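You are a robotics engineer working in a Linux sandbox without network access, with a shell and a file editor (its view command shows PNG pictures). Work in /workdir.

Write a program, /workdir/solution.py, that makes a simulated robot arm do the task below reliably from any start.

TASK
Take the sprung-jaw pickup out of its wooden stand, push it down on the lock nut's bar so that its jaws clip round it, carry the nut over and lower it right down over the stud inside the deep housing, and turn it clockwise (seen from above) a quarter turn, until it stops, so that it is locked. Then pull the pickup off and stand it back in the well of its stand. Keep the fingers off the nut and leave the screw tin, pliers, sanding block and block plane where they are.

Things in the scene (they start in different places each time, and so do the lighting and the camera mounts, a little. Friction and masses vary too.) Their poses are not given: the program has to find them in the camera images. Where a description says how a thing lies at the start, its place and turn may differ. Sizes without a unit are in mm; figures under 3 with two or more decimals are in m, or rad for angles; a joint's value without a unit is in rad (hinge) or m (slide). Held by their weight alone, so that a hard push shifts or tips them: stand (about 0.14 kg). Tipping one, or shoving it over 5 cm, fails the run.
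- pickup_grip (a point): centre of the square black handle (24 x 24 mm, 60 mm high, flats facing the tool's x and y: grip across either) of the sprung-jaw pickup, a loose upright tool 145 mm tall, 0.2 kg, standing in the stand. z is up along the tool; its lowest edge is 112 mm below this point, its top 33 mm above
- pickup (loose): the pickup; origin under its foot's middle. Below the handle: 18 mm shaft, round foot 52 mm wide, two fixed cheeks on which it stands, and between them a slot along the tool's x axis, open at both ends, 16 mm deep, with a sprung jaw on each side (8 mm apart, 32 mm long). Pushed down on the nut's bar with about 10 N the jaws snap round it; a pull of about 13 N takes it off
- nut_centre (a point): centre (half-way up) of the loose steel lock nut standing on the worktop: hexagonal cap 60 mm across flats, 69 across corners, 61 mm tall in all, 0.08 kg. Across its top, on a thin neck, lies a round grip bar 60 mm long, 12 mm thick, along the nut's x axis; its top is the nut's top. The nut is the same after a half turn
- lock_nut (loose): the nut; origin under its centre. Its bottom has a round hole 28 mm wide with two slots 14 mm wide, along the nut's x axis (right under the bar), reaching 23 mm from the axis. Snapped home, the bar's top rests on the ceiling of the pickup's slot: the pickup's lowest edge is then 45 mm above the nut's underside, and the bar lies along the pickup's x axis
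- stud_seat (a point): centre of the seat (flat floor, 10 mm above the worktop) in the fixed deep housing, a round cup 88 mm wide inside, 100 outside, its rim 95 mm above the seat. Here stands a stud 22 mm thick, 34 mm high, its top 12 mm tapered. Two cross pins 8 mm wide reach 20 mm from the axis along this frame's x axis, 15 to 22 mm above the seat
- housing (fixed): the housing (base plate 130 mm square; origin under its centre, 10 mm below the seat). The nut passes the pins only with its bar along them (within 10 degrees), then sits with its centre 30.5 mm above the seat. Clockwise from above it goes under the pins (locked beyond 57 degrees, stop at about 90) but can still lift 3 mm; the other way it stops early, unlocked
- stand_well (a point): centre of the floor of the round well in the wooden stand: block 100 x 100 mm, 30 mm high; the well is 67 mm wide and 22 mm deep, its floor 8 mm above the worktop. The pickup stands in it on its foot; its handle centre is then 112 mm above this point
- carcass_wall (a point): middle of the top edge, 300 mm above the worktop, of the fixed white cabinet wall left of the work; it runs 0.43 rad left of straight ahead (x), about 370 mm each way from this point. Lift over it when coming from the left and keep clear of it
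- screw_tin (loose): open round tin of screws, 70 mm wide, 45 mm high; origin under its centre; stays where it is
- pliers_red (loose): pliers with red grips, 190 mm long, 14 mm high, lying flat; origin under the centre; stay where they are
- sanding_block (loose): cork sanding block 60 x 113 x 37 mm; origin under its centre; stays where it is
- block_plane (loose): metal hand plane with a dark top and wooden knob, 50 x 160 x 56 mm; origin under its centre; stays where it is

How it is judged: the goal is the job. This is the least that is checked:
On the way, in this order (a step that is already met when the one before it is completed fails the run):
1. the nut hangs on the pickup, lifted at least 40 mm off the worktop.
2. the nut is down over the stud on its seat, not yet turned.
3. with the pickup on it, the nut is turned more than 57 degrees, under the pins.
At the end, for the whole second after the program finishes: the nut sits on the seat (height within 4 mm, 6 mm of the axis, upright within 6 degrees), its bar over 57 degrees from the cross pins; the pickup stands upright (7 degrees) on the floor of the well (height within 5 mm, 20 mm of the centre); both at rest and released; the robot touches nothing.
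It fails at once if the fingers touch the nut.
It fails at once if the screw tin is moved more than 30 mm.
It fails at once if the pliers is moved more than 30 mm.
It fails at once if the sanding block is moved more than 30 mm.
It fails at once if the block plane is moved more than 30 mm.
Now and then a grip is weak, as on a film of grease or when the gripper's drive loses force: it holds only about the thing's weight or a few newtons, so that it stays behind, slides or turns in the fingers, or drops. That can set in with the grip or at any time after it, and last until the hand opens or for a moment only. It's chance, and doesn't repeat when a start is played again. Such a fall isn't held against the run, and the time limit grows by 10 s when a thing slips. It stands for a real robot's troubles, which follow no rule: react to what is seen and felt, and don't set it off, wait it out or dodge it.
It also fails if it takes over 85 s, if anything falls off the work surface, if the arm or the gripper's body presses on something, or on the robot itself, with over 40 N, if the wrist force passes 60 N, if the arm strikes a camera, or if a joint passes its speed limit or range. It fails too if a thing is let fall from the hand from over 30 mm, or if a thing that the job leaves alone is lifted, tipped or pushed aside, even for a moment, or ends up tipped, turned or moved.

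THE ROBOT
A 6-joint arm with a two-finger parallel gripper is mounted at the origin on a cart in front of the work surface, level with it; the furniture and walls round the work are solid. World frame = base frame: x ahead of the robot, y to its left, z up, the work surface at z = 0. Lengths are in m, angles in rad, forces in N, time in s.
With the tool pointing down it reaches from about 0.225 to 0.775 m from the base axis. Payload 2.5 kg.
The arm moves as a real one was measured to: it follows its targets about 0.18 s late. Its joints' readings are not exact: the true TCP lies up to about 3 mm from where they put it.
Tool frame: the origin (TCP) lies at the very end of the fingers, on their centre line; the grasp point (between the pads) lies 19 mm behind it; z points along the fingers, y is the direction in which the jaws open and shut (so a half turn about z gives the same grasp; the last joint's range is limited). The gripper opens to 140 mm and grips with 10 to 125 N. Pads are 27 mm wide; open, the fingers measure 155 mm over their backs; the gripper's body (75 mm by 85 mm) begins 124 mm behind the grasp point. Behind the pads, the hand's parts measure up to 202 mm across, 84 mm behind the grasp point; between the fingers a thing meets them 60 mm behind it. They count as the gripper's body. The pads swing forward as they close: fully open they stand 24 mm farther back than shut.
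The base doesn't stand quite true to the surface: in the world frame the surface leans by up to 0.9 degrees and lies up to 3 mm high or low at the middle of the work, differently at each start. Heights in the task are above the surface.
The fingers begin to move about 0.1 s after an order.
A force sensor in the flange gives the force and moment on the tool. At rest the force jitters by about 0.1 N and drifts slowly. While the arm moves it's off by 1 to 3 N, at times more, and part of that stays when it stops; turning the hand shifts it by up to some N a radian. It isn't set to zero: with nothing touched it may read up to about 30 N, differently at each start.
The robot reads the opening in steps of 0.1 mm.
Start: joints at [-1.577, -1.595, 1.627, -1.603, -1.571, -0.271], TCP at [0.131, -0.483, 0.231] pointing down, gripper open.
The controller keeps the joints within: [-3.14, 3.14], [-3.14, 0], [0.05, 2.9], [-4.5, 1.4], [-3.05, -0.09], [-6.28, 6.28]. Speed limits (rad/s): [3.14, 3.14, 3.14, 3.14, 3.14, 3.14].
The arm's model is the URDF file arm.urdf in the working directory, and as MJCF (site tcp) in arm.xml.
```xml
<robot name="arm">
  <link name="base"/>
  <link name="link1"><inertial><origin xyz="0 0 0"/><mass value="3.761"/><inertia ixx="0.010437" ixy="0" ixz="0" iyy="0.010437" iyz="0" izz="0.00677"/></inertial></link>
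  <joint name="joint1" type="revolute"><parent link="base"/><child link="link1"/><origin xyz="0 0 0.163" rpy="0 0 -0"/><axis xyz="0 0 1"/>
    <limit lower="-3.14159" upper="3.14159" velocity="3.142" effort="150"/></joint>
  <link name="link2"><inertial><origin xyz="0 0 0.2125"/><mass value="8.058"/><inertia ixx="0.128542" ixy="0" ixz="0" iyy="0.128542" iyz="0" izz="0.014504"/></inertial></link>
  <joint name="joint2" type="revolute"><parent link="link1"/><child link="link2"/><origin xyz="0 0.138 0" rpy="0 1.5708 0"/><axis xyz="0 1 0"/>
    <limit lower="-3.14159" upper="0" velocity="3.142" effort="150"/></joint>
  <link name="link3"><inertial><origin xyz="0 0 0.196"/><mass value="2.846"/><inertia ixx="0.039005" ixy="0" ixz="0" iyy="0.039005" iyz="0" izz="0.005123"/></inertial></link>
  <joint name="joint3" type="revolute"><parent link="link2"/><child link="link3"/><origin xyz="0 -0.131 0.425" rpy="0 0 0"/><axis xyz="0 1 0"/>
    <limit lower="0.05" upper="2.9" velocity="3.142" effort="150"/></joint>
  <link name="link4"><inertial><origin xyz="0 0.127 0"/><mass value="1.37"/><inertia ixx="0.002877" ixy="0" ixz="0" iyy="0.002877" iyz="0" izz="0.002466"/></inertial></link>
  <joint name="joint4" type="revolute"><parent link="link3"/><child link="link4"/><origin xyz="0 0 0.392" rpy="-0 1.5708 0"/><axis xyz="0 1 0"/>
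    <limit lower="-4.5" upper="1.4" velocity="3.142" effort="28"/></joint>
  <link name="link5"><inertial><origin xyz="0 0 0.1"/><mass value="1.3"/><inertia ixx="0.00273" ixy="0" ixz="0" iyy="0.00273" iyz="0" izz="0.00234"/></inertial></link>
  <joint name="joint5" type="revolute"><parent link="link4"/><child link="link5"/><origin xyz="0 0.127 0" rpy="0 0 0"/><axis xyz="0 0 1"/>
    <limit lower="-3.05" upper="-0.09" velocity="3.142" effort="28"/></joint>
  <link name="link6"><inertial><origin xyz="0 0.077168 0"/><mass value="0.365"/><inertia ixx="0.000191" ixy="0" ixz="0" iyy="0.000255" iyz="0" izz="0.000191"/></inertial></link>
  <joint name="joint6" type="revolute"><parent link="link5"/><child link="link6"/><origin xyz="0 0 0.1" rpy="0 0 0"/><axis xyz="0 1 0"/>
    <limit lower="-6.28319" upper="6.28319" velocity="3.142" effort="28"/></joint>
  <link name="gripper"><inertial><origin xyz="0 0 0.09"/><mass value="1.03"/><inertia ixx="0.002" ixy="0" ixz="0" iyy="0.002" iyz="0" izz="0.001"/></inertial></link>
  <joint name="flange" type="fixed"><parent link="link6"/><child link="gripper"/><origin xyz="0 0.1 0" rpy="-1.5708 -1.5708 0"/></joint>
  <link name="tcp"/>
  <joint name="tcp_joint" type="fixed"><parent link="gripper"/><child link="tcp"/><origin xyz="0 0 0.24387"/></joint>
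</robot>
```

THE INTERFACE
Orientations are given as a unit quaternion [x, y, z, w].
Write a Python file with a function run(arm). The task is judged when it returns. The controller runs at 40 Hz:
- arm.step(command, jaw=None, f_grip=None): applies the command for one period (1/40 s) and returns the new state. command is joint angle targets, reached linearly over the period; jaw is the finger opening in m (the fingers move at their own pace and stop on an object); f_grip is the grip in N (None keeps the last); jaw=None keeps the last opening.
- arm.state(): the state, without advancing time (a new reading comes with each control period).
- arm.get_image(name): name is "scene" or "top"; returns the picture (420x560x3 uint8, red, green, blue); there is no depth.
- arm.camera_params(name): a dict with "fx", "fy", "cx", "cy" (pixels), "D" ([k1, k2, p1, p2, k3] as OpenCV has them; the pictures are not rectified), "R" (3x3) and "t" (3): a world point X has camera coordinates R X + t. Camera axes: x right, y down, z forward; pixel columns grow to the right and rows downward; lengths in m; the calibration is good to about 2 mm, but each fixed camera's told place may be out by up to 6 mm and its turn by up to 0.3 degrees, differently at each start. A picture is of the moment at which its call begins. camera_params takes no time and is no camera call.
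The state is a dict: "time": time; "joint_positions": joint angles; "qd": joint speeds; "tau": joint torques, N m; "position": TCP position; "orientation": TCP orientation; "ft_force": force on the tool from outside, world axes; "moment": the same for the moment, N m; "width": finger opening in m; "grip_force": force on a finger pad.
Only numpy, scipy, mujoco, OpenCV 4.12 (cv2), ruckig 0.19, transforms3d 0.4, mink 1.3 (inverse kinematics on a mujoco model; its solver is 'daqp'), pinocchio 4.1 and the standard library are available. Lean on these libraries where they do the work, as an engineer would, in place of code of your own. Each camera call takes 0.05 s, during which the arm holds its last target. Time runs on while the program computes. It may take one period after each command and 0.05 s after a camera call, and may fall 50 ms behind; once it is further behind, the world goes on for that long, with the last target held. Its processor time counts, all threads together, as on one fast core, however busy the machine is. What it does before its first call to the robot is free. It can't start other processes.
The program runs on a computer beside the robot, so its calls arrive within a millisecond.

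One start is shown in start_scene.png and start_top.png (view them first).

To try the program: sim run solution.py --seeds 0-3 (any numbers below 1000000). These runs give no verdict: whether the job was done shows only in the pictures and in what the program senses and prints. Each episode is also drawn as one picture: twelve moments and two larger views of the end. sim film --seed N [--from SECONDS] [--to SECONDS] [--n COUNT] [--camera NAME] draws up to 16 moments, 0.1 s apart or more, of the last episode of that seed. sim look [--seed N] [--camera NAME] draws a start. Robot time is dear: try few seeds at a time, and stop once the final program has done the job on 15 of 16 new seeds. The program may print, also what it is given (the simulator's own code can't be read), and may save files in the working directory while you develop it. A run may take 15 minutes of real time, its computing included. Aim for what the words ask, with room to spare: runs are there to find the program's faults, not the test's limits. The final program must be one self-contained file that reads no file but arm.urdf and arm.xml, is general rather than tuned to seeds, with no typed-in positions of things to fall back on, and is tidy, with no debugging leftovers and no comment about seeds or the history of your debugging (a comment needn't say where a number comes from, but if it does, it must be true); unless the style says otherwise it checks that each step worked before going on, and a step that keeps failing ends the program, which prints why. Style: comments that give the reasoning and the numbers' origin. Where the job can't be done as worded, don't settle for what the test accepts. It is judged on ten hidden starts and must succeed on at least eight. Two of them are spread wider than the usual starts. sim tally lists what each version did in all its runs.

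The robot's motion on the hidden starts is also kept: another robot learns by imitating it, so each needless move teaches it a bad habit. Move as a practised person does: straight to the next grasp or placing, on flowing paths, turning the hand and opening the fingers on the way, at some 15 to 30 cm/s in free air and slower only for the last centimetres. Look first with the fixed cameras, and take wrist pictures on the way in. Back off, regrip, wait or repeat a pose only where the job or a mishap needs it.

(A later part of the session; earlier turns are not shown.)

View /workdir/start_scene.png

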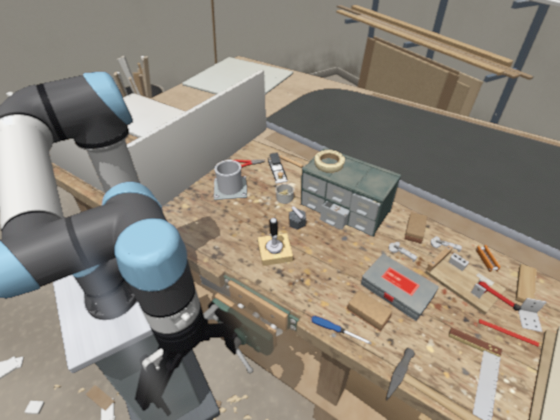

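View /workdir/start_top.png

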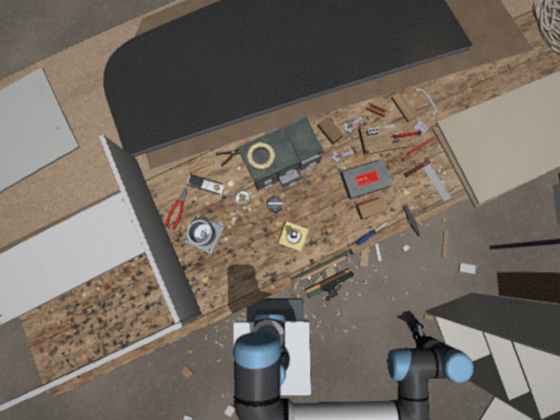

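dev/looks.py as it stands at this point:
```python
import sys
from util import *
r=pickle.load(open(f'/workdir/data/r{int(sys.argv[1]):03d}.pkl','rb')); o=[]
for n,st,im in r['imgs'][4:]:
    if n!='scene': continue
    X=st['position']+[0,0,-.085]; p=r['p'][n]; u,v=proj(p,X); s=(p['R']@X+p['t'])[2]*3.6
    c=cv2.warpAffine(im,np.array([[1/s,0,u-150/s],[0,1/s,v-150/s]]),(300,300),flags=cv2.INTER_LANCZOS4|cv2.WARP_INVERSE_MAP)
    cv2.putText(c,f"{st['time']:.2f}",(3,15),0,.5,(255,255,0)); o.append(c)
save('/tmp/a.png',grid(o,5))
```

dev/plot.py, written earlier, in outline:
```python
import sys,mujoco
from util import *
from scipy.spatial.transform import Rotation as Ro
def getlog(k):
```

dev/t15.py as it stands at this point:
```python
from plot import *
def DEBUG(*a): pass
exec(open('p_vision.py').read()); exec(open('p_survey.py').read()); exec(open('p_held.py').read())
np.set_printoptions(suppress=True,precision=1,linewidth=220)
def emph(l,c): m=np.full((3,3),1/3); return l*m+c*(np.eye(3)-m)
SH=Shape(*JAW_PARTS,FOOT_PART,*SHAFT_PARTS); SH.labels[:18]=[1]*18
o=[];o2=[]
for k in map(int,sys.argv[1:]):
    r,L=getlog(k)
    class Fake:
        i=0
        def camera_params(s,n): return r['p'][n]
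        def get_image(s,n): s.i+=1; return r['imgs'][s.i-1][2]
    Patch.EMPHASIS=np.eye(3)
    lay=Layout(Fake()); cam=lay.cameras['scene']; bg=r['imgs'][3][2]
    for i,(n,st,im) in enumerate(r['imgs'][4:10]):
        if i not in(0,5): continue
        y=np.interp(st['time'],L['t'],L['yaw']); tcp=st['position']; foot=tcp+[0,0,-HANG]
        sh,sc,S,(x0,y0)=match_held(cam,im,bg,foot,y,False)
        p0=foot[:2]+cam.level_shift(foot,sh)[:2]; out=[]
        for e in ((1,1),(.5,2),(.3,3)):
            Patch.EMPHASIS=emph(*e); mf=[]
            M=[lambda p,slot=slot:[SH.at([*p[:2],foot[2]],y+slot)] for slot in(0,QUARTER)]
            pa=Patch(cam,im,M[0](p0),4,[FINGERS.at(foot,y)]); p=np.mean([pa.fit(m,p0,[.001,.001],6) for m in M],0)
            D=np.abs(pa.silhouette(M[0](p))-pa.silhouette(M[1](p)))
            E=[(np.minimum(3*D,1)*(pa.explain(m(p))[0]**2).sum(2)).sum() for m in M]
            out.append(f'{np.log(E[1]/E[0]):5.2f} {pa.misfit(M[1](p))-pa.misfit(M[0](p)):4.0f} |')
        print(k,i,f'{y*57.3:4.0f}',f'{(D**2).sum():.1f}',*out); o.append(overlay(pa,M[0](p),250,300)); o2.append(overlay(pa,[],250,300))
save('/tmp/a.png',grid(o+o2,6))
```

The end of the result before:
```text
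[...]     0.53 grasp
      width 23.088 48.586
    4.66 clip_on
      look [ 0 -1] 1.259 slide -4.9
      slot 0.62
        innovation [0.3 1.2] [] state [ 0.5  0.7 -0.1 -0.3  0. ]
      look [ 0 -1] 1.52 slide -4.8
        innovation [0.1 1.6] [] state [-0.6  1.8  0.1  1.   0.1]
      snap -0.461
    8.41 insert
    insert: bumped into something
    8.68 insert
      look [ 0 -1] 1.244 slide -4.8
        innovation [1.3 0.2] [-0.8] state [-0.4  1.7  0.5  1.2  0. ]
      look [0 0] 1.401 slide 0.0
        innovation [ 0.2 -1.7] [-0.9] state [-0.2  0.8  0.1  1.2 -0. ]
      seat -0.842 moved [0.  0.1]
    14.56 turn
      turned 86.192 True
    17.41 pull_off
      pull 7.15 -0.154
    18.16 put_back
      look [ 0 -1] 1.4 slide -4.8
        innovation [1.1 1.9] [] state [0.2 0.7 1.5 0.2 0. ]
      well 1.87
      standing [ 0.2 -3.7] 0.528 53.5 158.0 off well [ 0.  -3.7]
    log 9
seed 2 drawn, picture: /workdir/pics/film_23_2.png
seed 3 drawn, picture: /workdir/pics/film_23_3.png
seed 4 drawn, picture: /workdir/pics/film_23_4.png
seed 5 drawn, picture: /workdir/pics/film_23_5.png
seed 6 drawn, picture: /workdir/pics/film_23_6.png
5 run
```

```bash
cd /workdir/dev; python3 plot.py 8 13 19; python3 looks.py 8;  cp /tmp/p.png /tmp/p1.png; python3 plot.py 9 3.5 10
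```

View /tmp/p1.png

View /tmp/a.png

View /tmp/p.png

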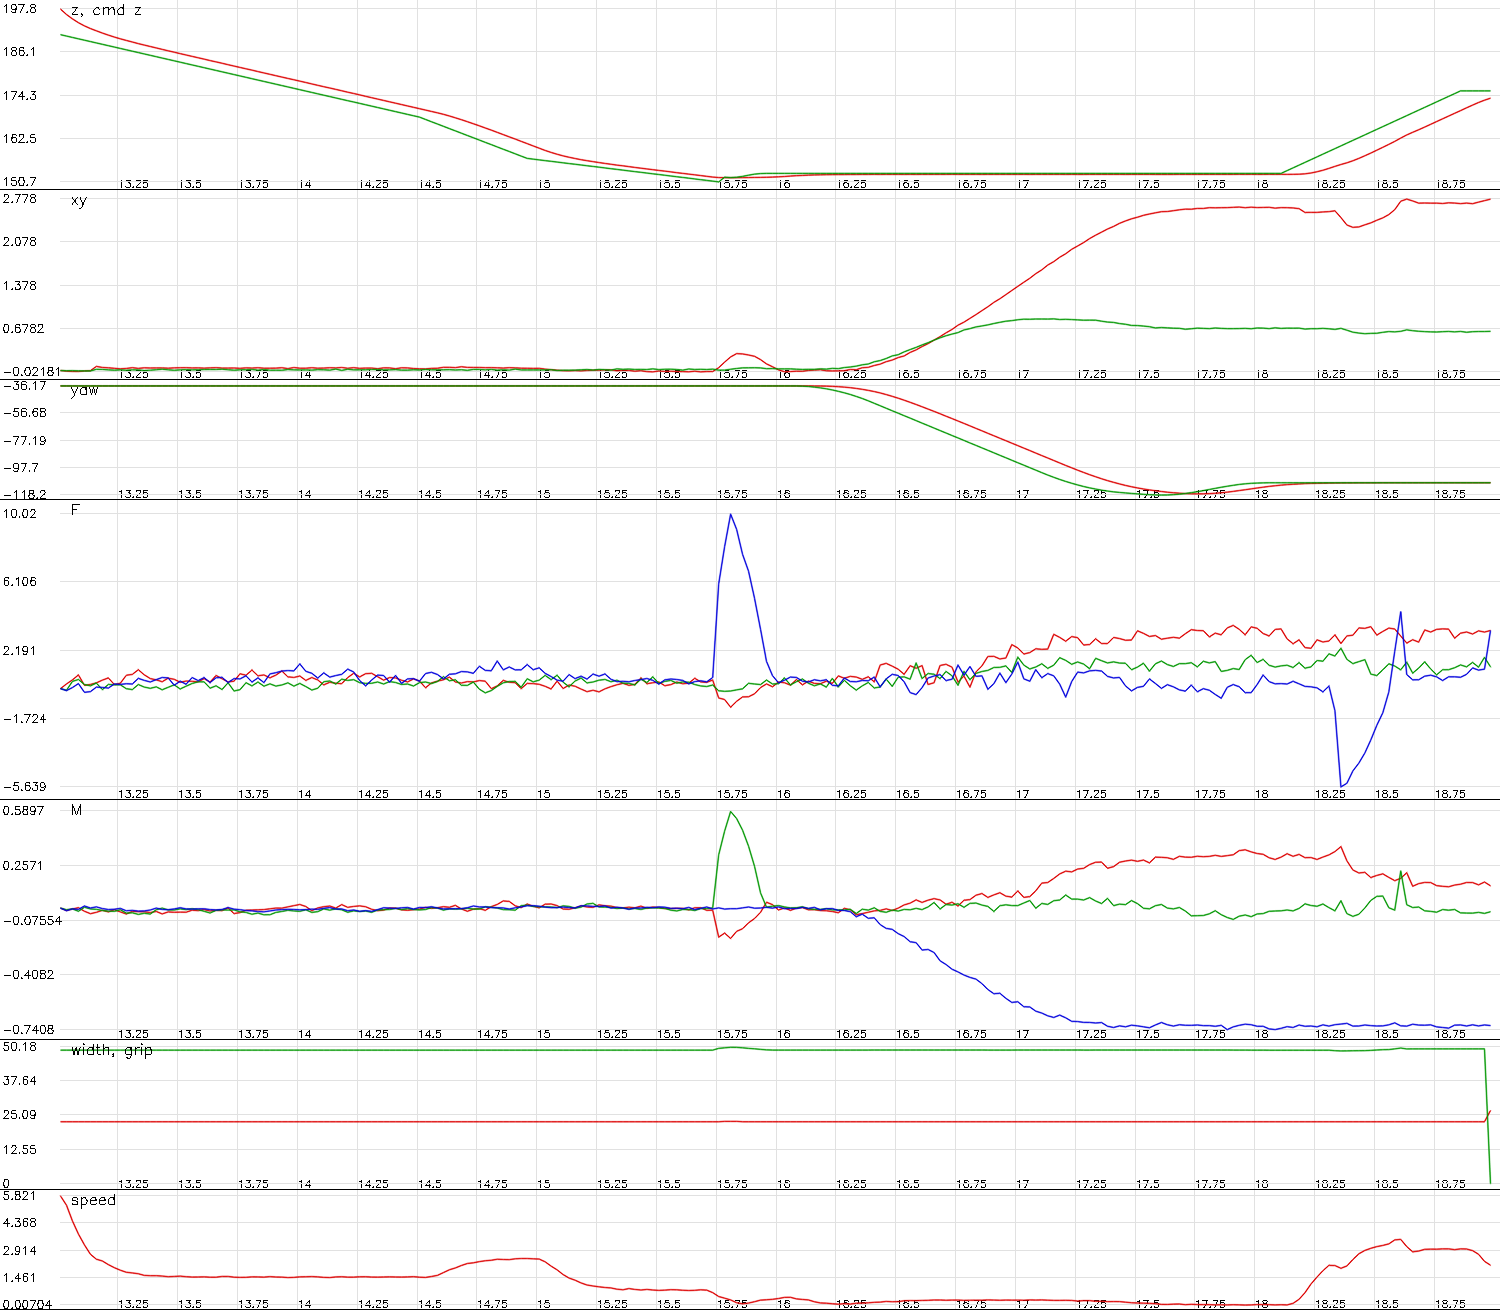

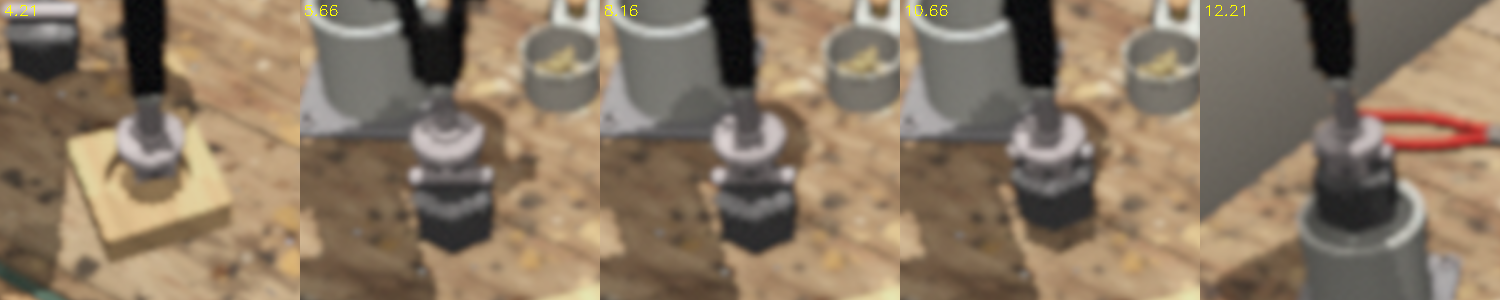

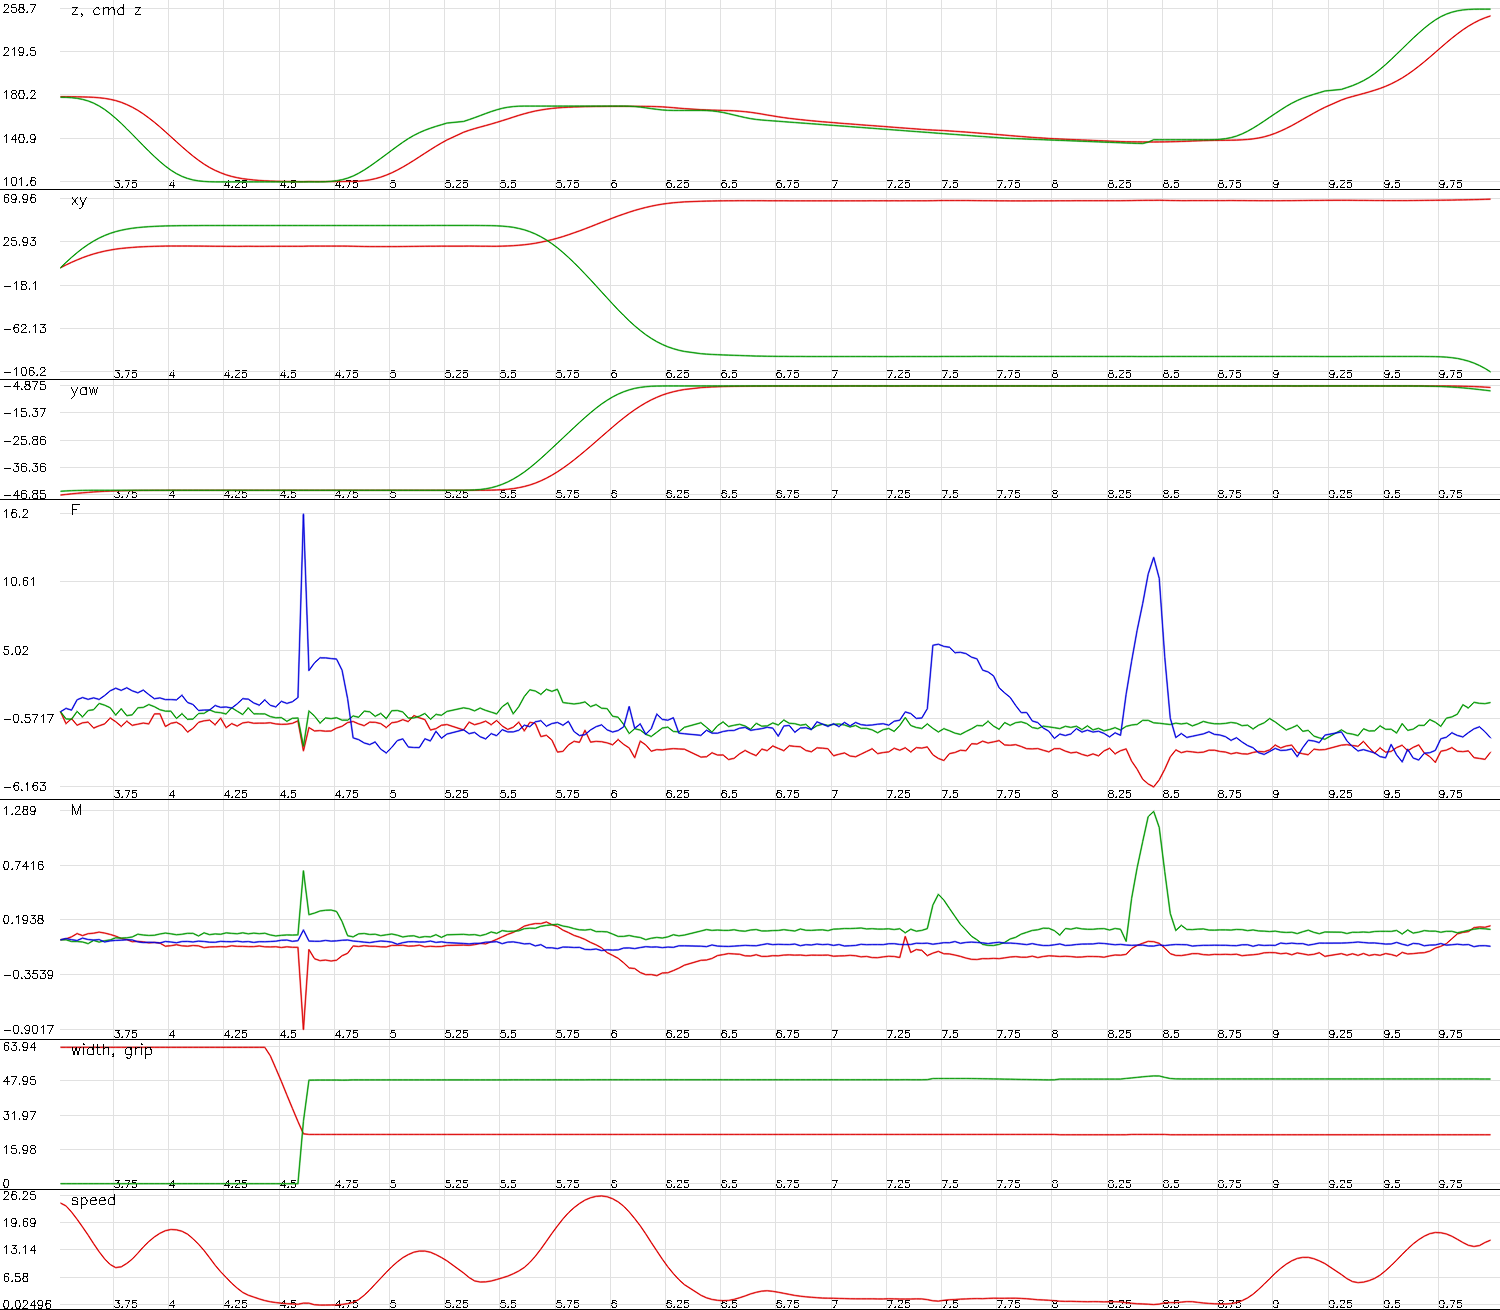

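```bash
cd /workdir/dev; export OPENBLAS_NUM_THREADS=1; cat > t16.py <<'E'
from plot import *
P=[]
for k in map(int,sys.argv[1:]):
    r,L=getlog(k); z=L['p'][:,2]
    dy=np.r_[0,np.diff(L['cy'])]; c=np.flatnonzero((dy<-.02)&(z<.16)&(z>.135)&(L['t']>10))[0]-8; j=np.argmin(L['yaw'][c:c+200])+c
    a=np.degrees(L['yaw'][c]-L['yaw'][c:j]); M=L['M'][c:j,2]; E=[]
    for i in range(len(a)):
        e=(a[:i]<a[i]-5)&(a[:i]>a[i]-60)
        E.append([M[i-1:i+1].mean()-np.polyval(np.polyfit(a[:i][e],M[:i][e],d),a[i]) for d in (1,2)] if a[i]>50 else [0,0])
    s=a>50; P.append(panel(a[s]/10,np.array(E)[s],f'log {k} excess lin, quad',H=150))
save('/tmp/p.png',np.vstack(P))
E
python3 t16.py 2 3 4 5 6 7 8 9
cat > t15.py <<'E'
from plot import *
def DEBUG(*a): pass
exec(open('p_vision.py').read()); exec(open('p_survey.py').read()); exec(open('p_held2.py').read())
np.set_printoptions(suppress=True,precision=1,linewidth=220)
def emph(l,c): m=np.full((3,3),1/3); return l*m+c*(np.eye(3)-m)
SH=Shape(*JAW_PARTS,FOOT_PART,*SHAFT_PARTS); SH.labels[:18]=[1]*18
o=[];o2=[]
for k in map(int,sys.argv[1:]):
    r,L=getlog(k)
    class Fake:
        i=0
        def camera_params(s,n): return r['p'][n]
        def get_image(s,n): s.i+=1; return r['imgs'][s.i-1][2]
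    Patch.EMPHASIS=emph(.7,2.5)
    lay=Layout(Fake()); cam=lay.cameras['scene']; bg=r['imgs'][3][2]
    for i,(n,st,im) in enumerate(r['imgs'][4:]):
        tcp=st['position']
        if np.hypot(*(tcp-lay.place['stand'])[:2])>.02 or st['width']>.03 or n!='scene': continue
        y=np.interp(st['time'],L['t'],L['yaw']); foot=tcp+[0,0,-HANG]
        sh,sc=match_held(cam,im,bg,foot,y,False)
        p0=foot[:2]+cam.level_shift(foot,sh)[:2]; out=[]
        for S in (PICKUP_BELOW_HAND,SH):
          for e in ((.7,2.5),(.15,3)):
            Patch.EMPHASIS=emph(*e)
            M=[lambda p,slot=slot:[S.at([*p[:2],foot[2]],y+slot)] for slot in(0,QUARTER)]
            pa=Patch(cam,im,M[0](p0),4,[FINGERS.at(foot,y)]); ps=[pa.fit(m,p0,[.001,.001],6) for m in M]
            out.append(' '.join(f'{pa.preference(M[0](p),M[1](p)):5.2f}' for p in ps)+' |')
        # plain greyness
        p=np.mean(ps,0); s0,s1=(pa.silhouette(m(p)) for m in M); D=s0-s1; rd=redness(pa.picture)
        inside=np.median(rd[np.minimum(s0,s1)>.95]); near=(cv2.dilate(np.abs(D),np.ones((7,7)))>.3)&(np.maximum(s0,s1)<.03); outside=np.median(rd[near])
        al=np.clip((outside-rd)/(outside-inside),0,1)
        print(k,i,f'{y*57.3:4.0f}',*out,f'{(D*(al-(s0+s1)/2)).sum()/(.5*(D*D).sum()):5.2f}',f'{np.corrcoef(D[abs(D)>.02],(al-(s0+s1)/2)[abs(D)>.02])[0,1]:5.2f}'); o.append(overlay(pa,M[0](p),200,250))
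save('/tmp/a.png',grid(o,7))
E
python3 t15.py 2 3 4 5 6 7 8 9
```

View /tmp/p.png

View /tmp/a.png

```text
2 0   15  1.06 -0.35 |  1.16 -0.57 |  1.07 -0.15 |  1.41 -0.21 |  0.49  0.62
2 5 -111  0.22  0.34 |  0.27  0.39 |  0.37  0.34 |  0.38  0.39 |  0.89  0.75
3 0   -0  0.82  0.51 |  1.00  0.81 |  1.15  0.86 |  1.48  1.18 |  0.54  0.65
3 5  -84  1.10  0.49 |  1.29  0.43 |  1.27  0.66 |  1.02  0.49 |  0.54  0.44
4 0  -30  0.72  0.24 |  0.52  0.19 |  0.29  0.24 |  1.04  0.27 |  0.46  0.61
4 5 -137  1.62  0.72 |  1.62  0.42 |  1.72  0.89 |  1.92  0.78 |  0.42  0.41
5 0   -8  1.34  1.03 |  1.52  1.19 |  1.87  1.80 |  2.19  1.92 |  0.31  0.62
5 4 -114 -0.15 -0.35 |  0.23  0.18 | -0.45 -0.49 |  0.06 -0.03 |  1.04  0.71
6 0  -23  0.23 -0.32 |  0.33 -0.12 |  0.21 -0.21 |  0.48 -0.14 |  0.45  0.64
6 4 -116  0.13 -0.70 |  0.11 -0.36 | -0.63 -1.04 | -0.59 -0.60 |  1.03  0.40
7 0  -23  0.73  0.65 |  1.19  1.01 |  0.96  0.73 |  1.25  1.11 |  0.44  0.59
8 0  -23 -0.29 -0.29 | -0.10  0.04 |  0.24  0.19 |  0.51  0.40 |  0.16  0.50
9 0  -45  0.60  0.55 |  0.86  0.67 |  1.06  1.19 |  1.54  1.47 |  0.52  0.70
9 4  -97  0.78 -0.15 |  0.15 -0.09 |  0.31 -0.50 | -0.13 -0.39 |  0.91  0.44
```

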